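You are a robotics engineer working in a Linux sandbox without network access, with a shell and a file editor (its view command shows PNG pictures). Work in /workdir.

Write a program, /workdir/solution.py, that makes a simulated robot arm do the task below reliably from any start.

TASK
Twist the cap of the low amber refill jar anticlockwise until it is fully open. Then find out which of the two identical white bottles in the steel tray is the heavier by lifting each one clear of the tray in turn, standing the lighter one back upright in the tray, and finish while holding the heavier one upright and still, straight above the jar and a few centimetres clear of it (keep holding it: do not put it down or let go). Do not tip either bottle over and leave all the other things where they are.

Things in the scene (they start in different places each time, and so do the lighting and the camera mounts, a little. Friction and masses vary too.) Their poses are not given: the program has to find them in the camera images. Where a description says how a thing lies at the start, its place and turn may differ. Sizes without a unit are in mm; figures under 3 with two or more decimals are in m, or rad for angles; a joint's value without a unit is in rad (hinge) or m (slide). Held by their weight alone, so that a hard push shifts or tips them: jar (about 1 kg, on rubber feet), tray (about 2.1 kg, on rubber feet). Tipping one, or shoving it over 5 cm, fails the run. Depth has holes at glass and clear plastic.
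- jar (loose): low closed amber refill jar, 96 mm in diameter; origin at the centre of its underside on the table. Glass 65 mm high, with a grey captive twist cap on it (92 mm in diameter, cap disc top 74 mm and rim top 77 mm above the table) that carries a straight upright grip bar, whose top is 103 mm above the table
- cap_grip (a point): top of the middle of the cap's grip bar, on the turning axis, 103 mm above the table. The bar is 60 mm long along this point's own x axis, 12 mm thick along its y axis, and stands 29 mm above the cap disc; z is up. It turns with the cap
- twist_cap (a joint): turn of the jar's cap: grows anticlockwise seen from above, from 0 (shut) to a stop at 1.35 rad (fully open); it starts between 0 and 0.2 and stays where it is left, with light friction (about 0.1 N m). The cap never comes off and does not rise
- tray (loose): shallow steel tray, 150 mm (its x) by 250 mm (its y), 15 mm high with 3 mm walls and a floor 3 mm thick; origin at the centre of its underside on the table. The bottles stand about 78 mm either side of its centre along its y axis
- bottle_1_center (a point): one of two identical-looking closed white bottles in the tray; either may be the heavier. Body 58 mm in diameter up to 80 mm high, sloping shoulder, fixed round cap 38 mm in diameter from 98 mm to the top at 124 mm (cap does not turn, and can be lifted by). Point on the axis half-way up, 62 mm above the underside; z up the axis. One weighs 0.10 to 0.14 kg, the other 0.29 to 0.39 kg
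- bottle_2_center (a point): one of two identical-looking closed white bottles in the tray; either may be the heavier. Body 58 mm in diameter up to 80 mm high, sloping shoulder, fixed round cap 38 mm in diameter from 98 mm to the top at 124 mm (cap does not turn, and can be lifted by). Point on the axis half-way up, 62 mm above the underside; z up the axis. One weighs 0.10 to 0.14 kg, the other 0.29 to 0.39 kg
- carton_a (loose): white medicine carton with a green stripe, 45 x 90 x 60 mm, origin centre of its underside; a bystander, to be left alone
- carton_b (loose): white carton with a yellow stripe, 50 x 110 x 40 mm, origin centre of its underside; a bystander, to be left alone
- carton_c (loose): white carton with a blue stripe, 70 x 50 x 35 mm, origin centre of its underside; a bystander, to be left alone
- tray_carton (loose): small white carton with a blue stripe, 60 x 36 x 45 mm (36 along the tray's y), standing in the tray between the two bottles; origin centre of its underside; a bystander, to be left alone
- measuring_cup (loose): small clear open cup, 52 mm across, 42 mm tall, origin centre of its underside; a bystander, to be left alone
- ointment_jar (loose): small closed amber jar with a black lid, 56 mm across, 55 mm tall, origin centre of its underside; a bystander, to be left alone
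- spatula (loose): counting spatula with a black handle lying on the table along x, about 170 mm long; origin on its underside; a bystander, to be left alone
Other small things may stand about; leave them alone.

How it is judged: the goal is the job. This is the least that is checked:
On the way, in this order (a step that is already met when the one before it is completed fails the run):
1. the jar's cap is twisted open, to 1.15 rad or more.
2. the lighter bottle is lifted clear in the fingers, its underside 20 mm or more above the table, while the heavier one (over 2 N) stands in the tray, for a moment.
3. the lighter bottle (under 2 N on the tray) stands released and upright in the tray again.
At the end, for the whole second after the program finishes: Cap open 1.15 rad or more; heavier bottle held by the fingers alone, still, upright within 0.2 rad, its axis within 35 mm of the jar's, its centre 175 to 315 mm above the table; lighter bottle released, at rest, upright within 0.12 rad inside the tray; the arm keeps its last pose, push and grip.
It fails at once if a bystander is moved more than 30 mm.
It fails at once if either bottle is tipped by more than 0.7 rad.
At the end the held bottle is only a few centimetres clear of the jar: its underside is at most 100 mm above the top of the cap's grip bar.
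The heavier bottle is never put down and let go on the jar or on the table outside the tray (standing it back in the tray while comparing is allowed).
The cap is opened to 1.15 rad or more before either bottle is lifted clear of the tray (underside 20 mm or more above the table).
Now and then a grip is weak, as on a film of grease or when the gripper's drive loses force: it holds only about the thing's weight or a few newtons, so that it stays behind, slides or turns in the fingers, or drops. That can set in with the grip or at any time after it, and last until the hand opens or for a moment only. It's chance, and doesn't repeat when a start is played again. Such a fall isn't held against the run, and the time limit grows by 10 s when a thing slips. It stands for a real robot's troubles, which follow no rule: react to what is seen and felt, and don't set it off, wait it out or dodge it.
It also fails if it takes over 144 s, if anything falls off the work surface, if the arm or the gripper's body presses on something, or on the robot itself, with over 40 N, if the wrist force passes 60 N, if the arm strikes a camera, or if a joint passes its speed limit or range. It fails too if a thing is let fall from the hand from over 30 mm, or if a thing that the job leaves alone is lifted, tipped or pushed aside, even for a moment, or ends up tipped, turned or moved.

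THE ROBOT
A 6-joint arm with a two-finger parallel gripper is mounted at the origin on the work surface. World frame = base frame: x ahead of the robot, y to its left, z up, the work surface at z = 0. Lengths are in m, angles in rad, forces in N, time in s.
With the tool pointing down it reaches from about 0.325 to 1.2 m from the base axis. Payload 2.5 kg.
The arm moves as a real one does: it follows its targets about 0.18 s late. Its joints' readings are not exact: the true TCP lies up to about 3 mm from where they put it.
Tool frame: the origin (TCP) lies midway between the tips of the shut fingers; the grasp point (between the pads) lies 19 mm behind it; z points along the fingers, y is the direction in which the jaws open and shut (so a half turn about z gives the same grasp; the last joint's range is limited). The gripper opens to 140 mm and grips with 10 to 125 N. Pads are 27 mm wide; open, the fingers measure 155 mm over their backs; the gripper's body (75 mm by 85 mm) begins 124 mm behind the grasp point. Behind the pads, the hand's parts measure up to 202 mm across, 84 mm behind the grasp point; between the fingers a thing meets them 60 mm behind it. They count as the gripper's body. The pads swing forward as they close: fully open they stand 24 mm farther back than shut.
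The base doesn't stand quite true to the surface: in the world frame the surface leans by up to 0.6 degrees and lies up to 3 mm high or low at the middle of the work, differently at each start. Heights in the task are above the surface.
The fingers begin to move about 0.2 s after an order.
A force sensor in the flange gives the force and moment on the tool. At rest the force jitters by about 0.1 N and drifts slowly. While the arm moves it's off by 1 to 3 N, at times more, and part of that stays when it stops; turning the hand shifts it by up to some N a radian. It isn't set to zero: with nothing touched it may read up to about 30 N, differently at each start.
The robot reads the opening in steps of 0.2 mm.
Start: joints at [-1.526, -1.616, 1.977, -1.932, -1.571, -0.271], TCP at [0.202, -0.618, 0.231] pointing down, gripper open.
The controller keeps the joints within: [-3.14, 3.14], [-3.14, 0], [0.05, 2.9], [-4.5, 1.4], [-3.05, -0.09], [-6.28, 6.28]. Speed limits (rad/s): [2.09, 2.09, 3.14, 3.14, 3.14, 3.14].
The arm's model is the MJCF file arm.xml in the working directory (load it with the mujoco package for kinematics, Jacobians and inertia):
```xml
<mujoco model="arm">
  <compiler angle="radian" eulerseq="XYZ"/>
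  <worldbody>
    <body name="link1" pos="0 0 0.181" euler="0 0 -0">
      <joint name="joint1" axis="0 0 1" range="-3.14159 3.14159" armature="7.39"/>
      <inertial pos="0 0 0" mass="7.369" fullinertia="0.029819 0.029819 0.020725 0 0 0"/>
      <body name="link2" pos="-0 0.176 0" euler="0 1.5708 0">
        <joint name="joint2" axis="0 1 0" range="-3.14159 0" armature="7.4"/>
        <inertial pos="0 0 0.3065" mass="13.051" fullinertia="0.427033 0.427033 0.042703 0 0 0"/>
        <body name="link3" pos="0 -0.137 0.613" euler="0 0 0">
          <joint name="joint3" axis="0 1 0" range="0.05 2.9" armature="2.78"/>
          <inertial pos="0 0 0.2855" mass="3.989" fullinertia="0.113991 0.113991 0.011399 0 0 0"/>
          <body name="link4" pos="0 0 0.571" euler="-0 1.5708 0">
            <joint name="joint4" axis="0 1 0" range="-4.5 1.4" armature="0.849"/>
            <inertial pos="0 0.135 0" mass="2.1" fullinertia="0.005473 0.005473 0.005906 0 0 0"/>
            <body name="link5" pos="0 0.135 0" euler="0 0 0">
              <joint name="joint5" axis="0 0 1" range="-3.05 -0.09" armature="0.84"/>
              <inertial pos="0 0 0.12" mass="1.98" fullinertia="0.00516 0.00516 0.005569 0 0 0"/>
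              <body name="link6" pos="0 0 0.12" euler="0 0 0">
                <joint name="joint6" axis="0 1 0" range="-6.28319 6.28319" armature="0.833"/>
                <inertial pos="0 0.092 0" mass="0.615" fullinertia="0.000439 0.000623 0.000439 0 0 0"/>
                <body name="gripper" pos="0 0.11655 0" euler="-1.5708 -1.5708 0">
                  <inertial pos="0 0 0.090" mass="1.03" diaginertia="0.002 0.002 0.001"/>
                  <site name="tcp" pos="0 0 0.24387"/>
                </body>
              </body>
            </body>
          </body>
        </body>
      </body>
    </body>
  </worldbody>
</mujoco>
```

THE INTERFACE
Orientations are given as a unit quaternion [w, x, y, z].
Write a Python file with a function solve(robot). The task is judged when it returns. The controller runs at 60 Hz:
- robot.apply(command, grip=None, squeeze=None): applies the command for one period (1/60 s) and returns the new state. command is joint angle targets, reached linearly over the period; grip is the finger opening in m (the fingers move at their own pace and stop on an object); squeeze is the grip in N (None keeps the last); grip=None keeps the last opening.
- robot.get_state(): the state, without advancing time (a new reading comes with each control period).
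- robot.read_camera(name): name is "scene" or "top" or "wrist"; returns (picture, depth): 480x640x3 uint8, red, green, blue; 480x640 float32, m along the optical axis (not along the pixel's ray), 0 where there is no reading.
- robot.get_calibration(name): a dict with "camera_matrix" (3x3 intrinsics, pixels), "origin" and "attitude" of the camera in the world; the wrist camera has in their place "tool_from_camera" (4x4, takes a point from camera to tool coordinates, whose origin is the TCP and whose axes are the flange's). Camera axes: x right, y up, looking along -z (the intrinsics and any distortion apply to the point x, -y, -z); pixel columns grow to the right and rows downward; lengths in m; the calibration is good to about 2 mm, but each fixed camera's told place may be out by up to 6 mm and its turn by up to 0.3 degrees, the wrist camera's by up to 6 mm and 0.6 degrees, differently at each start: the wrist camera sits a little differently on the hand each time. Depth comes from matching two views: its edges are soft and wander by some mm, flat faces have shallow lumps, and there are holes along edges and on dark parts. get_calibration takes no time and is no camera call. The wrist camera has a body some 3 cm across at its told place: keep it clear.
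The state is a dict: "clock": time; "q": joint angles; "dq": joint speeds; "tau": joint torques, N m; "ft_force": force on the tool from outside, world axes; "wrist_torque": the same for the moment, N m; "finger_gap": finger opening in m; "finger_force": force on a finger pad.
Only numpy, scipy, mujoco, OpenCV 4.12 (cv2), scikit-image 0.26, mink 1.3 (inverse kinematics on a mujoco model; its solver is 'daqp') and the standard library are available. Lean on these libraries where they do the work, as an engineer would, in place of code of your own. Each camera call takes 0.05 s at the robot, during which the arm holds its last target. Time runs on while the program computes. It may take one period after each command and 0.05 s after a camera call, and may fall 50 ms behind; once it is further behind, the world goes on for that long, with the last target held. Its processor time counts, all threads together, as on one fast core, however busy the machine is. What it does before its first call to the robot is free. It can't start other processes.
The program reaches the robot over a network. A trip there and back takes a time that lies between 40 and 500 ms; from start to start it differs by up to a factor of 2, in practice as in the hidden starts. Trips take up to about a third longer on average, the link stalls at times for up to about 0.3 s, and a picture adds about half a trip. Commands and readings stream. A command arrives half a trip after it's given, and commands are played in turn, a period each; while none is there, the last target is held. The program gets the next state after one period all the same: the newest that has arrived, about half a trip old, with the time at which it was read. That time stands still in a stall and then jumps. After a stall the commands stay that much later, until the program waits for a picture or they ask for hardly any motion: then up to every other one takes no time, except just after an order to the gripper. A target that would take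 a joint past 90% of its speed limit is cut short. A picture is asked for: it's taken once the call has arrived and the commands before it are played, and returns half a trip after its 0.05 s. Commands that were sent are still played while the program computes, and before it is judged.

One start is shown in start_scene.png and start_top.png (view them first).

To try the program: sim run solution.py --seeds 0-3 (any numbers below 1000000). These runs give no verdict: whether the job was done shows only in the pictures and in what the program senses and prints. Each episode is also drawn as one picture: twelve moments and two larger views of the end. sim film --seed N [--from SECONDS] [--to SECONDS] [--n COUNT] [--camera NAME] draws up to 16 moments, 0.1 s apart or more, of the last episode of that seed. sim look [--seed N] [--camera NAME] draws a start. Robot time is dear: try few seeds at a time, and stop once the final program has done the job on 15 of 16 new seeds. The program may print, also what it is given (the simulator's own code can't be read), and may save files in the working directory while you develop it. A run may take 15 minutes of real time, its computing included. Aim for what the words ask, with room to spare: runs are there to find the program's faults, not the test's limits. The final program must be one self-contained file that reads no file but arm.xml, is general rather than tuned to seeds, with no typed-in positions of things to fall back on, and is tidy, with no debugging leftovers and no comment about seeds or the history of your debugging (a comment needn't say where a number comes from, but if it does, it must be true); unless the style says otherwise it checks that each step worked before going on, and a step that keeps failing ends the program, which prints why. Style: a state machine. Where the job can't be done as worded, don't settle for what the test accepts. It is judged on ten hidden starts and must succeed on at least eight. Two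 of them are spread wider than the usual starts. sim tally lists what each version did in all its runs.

View /workdir/start_scene.png

View /workdir/start_top.png

```bash
cd /workdir; ls -la; cat arm.xml | head -5; sim --help; sim run --help; sim film --help; sim look --help; nproc; python -V
```

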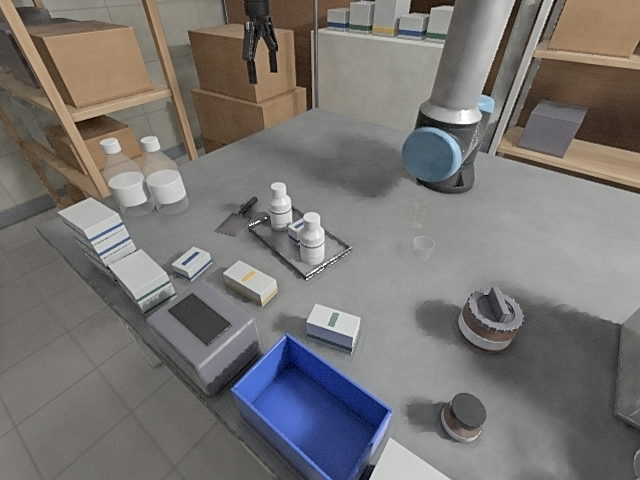

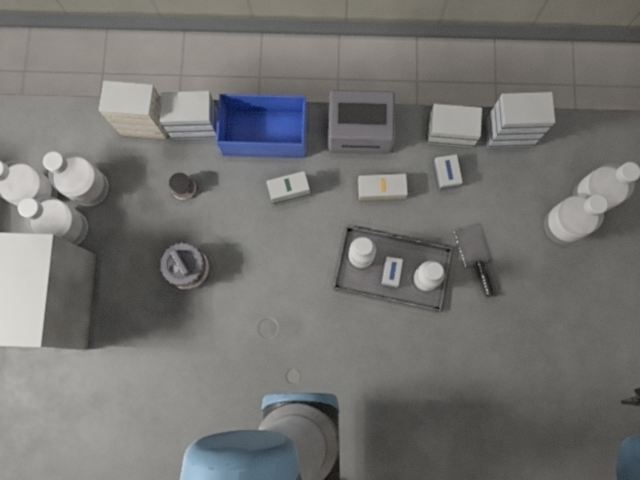

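```text
total 808
drwxr-xr-x  3 agent agent   4096 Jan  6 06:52 .
drwxr-xr-x 23 root  root    4096 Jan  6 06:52 ..
-rw-r--r--  1 agent agent   1916 Jan  1  1970 arm.xml
drwxr-xr-x  2 agent agent   4096 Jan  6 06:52 pics
-rw-r--r--  1 agent agent 462465 Jan  1  1970 start_scene.png
-rw-r--r--  1 agent agent 347619 Jan  1  1970 start_top.png
<mujoco model="arm">
  <compiler angle="radian" eulerseq="XYZ"/>
  <worldbody>
    <body name="link1" pos="0 0 0.181" euler="0 0 -0">
      <joint name="joint1" axis="0 0 1" range="-3.14159 3.14159" armature="7.39"/>
usage: sim [-h] {run,look,film,tally} ...

positional arguments:
  {run,look,film,tally}

options:
  -h, --help            show this help message and exit
usage: sim run [-h] [--seeds SEEDS] [--film] program

positional arguments:
  program

options:
  -h, --help     show this help message and exit
  --seeds SEEDS
  --film
usage: sim film [-h] [--seed SEED] [--from START] [--to STOP] [--n N]
                [--camera CAMERA]

options:
  -h, --help       show this help message and exit
  --seed SEED
  --from START
  --to STOP
  --n N
  --camera CAMERA
usage: sim look [-h] [--seed SEED] [--camera CAMERA]

options:
  -h, --help       show this help message and exit
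  --seed SEED
  --camera CAMERA
4
Python 3.13.15
```

```bash
cd /workdir; for s in 1 2 3 4 5 6; do sim look --seed $s --camera top; done; sim look --seed 1 --camera wrist; ls pics; sim tally
```

```text
picture: /workdir/pics/look_1.png
picture: /workdir/pics/look_2.png
picture: /workdir/pics/look_3.png
picture: /workdir/pics/look_4.png
picture: /workdir/pics/look_5.png
picture: /workdir/pics/look_6.png
picture: /workdir/pics/look_7.png
look_1.png
look_2.png
look_3.png
look_4.png
look_5.png
look_6.png
look_7.png
no runs yet
```

```bash
cd /workdir; python -c "
import cv2,numpy as np
ims=[cv2.imread(f'pics/look_{i}.png') for i in range(1,8)]
print([i.shape for i in ims])
cv2.imwrite('m.png',np.vstack([np.hstack(ims[0:2]),np.hstack(ims[2:4]),np.hstack(ims[4:6])]))"
```

View /workdir/m.png

View /workdir/pics/look_7.png

```text
[(480, 640, 3), (480, 640, 3), (480, 640, 3), (480, 640, 3), (480, 640, 3), (480, 640, 3), (480, 640, 3)]
```

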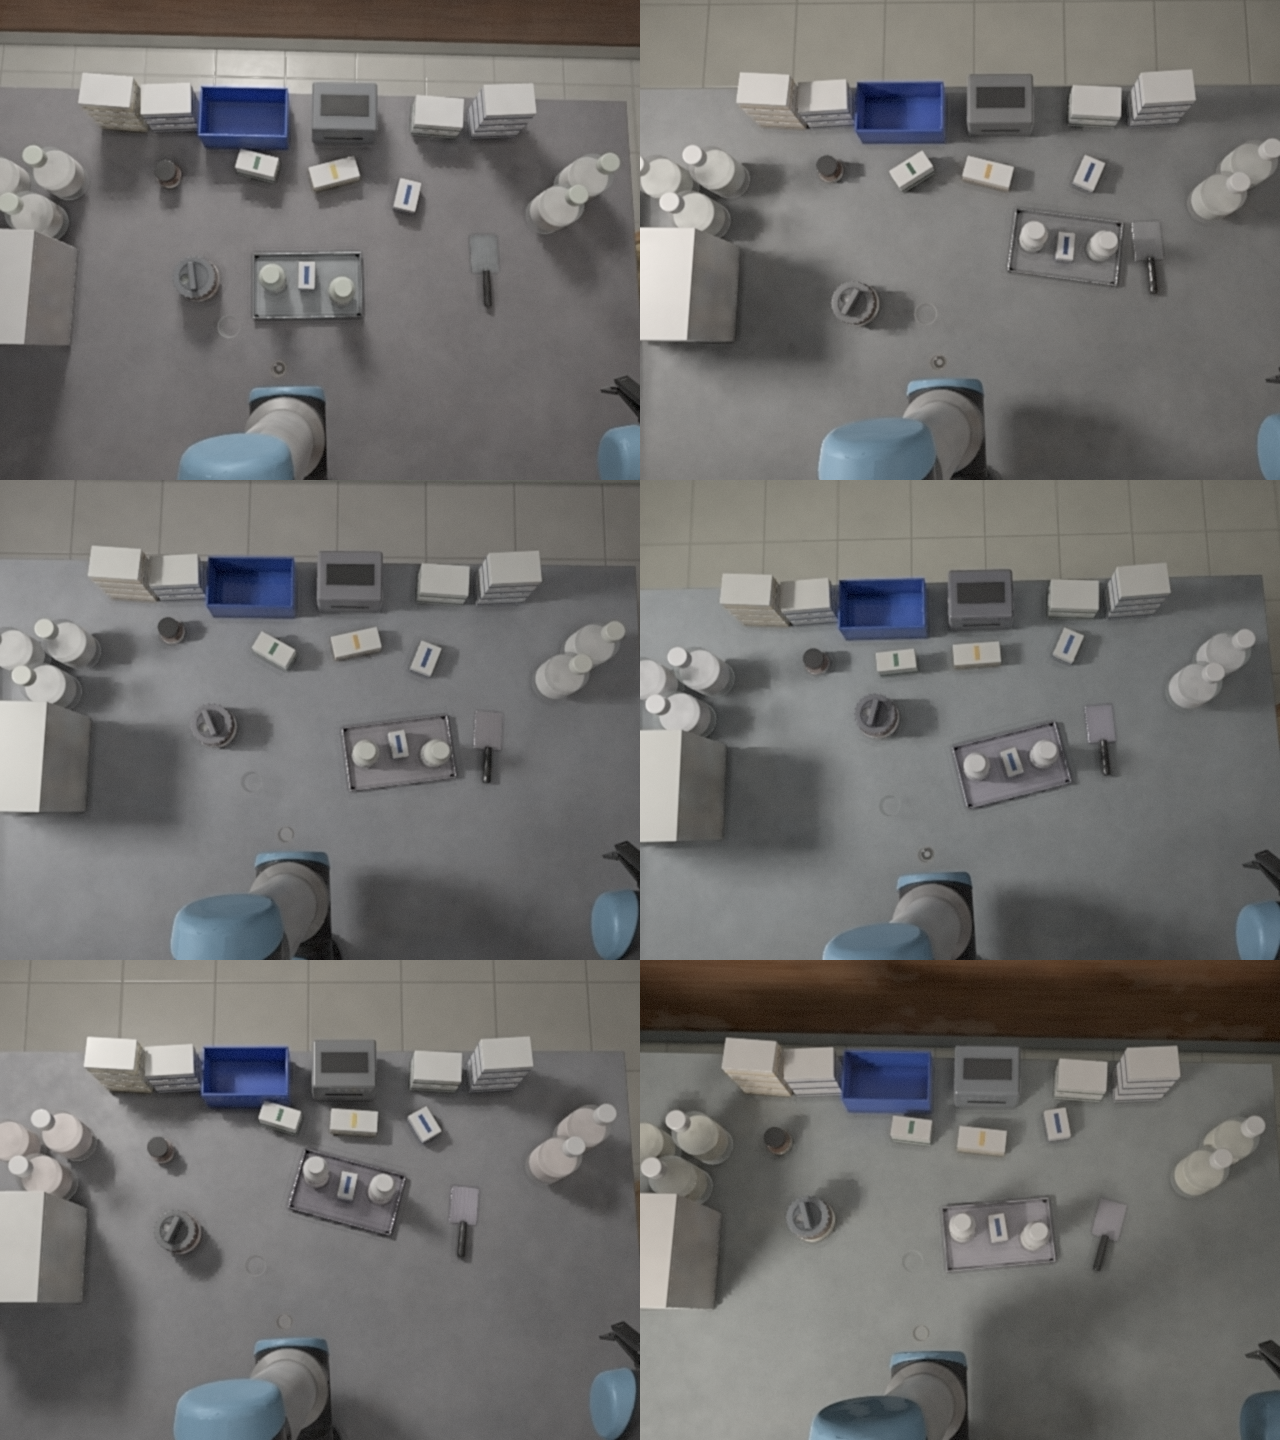

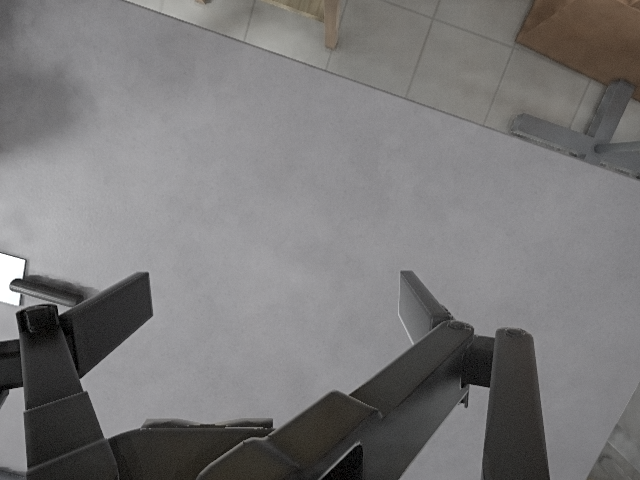

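```bash
cd /workdir; mkdir -p dev data; cat > dev/probe0.py <<'E'
import numpy as np, pickle, time, os
def solve(robot):
    out={}
    s=robot.get_state(); print(s)
    for n in ('top','scene','wrist'):
        c=robot.get_calibration(n); print(n,c)
        out[n]=(c,[robot.read_camera(n) for _ in range(2)])
        print(robot.get_state()['clock'])
    q=s['q']; log=[]
    for i in range(60):
        log.append(robot.apply(q))
    print([round(l['clock'],3) for l in log])
    out['log']=log
    k=len([f for f in os.listdir('/workdir/data') if f.startswith('p0_')])
    pickle.dump(out,open(f'/workdir/data/p0_{k}.pkl','wb'))
E
time sim run dev/probe0.py --seeds 0-1; ls data pics
```

```text
seed 0: ran (7.57 s)
  peaks (forces smoothed over 0.04 s; joint_speed as a share of its limit): {'wrist_N': 0.03, 'joint_speed': 0.0}
  printed:
    {'clock': 0.0, 'q': array([-1.52600872, -1.61630462,  1.9774166 , -1.93189684, -1.5707999 ,
           -0.27102273]), 'dq': array([ 4.48533617e-04, -2.87519755e-04, -1.07800739e-03,  2.45916798e-04,
           -3.34713450e-04, -2.64538517e-05]), 'tau': array([-1.64237144e-01, -3.96399615e+01, -4.48238986e+01, -4.30990626e+00,
           -4.06426863e-03,  8.79866440e-03]), 'ft_force': array([  4.80360703,   9.19126365, -15.39273351]), 'wrist_torque': array([ 0.31050505, -0.01618612,  0.08834291]), 'finger_force': 0.0, 'finger_gap': 0.13992}
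    top {'camera_matrix': array([[646.02527409,   0.        , 330.38494006],
           [  0.        , 646.02527409, 244.31974342],
           [  0.        ,   0.        ,   1.        ]]), 'origin': array([ 0.32994722, -0.06860764,  1.50933952]), 'attitude': array([ 0.70854796,  0.05862452, -0.05471825, -0.7010912 ])}
    1.4333
    scene {'camera_matrix': array([[318.49075719,   0.        , 322.66361353],
           [  0.        , 318.49075719, 241.24265426],
           [  0.        ,   0.        ,   1.        ]]), 'origin': array([1.00386163, 0.23405478, 0.57274248]), 'attitude': array([0.42643205, 0.19480736, 0.35509268, 0.80877376])}
    3.0417
    wrist {'camera_matrix': array([[369.02668638,   0.        , 325.57802121],
           [  0.        , 369.02668638, 242.7284032 ],
           [  0.        ,   0.        ,   1.        ]]), 'tool_from_camera': array([[-1.03582611e-03,  9.78913626e-01,  2.04271974e-01,
             6.91896066e-02],
           [ 9.99999464e-01,  1.01506861e-03,  2.06396730e-04,
             2.50095438e-02],
           [-5.30549701e-06,  2.04272078e-01, -9.78914152e-01,
            -2.23390324e-01],
           [ 0.00000000e+00,  0.00000000e+00,  0.00000000e+00,
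             1.00000000e+00]])}
    4.6333
    [4.65, 4.667, 4.717, 4.733, 4.75, 4.767, 4.783, 4.8, 4.817, 4.833, 4.85, 4.867, 4.892, 4.908, 4.925, 4.942, 4.958, 4.975, 4.992, 5.008, 5.025, 5.042, 5.058, 5.075, 5.075, 5.075, 5.075, 5.075, 5.075, 5.075, 5.092, 5.108, 5.125, 5.142, 5.158, 5.175, 5.192, 5.208, 5.225, 5.242, 5.258, 5.333, 5.35, 5.367, 5.383, 5.4, 5.417, 5.433, 5.45, 5.492, 5.508, 5.525, 5.542, 5.558, 5.575, 5.592, 5.608, 5.625, 5.642, 5.658]
seed 1: ran (5.33 s)
  peaks (forces smoothed over 0.04 s; joint_speed as a share of its limit): {'wrist_N': 0.04, 'joint_speed': 0.0}
  printed:
    {'clock': 0.0, 'q': array([-1.52599814, -1.61629496,  1.97740178, -1.93190718, -1.57079695,
           -0.27099498]), 'dq': array([-4.36330077e-04, -4.82911343e-05, -3.53365452e-04, -2.06467731e-04,
            7.88372990e-04,  9.04648128e-04]), 'tau': array([ 3.65262286e-01, -4.01290892e+01, -4.47119308e+01, -4.29300000e+00,
            4.04572448e-02,  2.09063070e-02]), 'ft_force': array([ 1.35732974, -8.79172413, -3.9700184 ]), 'wrist_torque': array([0.0325315 , 0.0020071 , 0.02254015]), 'finger_force': 0.0, 'finger_gap': 0.13992}
    top {'camera_matrix': array([[646.02527409,   0.        , 330.38494006],
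           [  0.        , 646.02527409, 244.31974342],
           [  0.        ,   0.        ,   1.        ]]), 'origin': array([ 0.34137548, -0.03871539,  1.4903052 ]), 'attitude': array([ 0.71052469,  0.04822827, -0.06244885, -0.69923446])}
    0.7917
    scene {'camera_matrix': array([[318.49075719,   0.        , 322.66361353],
           [  0.        , 318.49075719, 241.24265426],
           [  0.        ,   0.        ,   1.        ]]), 'origin': array([0.99260831, 0.25829726, 0.56512051]), 'attitude': array([0.40951908, 0.17149197, 0.35736468, 0.8216904 ])}
    1.7167
    wrist {'camera_matrix': array([[369.02668638,   0.        , 325.57802121],
           [  0.        , 369.02668638, 242.7284032 ],
           [  0.        ,   0.        ,   1.        ]]), 'tool_from_camera': array([[-1.03582611e-03,  9.78913626e-01,  2.04271974e-01,
             6.91899518e-02],
           [ 9.99999464e-01,  1.01506861e-03,  2.06396730e-04,
             2.50064409e-02],
           [-5.30549701e-06,  2.04272078e-01, -9.78914152e-01,
            -2.23389756e-01],
           [ 0.00000000e+00,  0.00000000e+00,  0.00000000e+00,
             1.00000000e+00]])}
    2.7167
    [2.725, 2.742, 2.758, 2.775, 2.792, 2.808, 2.825, 2.892, 2.908, 2.925, 2.942, 2.95, 2.967, 2.983, 3.0, 3.017, 3.033, 3.05, 3.058, 3.058, 3.075, 3.092, 3.108, 3.125, 3.142, 3.158, 3.175, 3.192, 3.208, 3.225, 3.242, 3.258, 3.275, 3.317, 3.333, 3.35, 3.367, 3.383, 3.408, 3.425, 3.442, 3.458, 3.475, 3.492, 3.508, 3.525, 3.542, 3.558, 3.575, 3.592, 3.608, 3.625, 3.625, 3.625, 3.625, 3.633, 3.65, 3.667, 3.683, 3.7]
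seed 0 drawn, picture: /workdir/pics/film_2_0.png
seed 1 drawn, picture: /workdir/pics/film_2_1.png
2 run
data:
p0_0.pkl
p0_1.pkl

pics:
film_2_0.png
film_2_1.png
look_1.png
look_2.png
look_3.png
look_4.png
look_5.png
look_6.png
look_7.png

real	0m10.624s
user	0m0.031s
sys	0m0.004s
```

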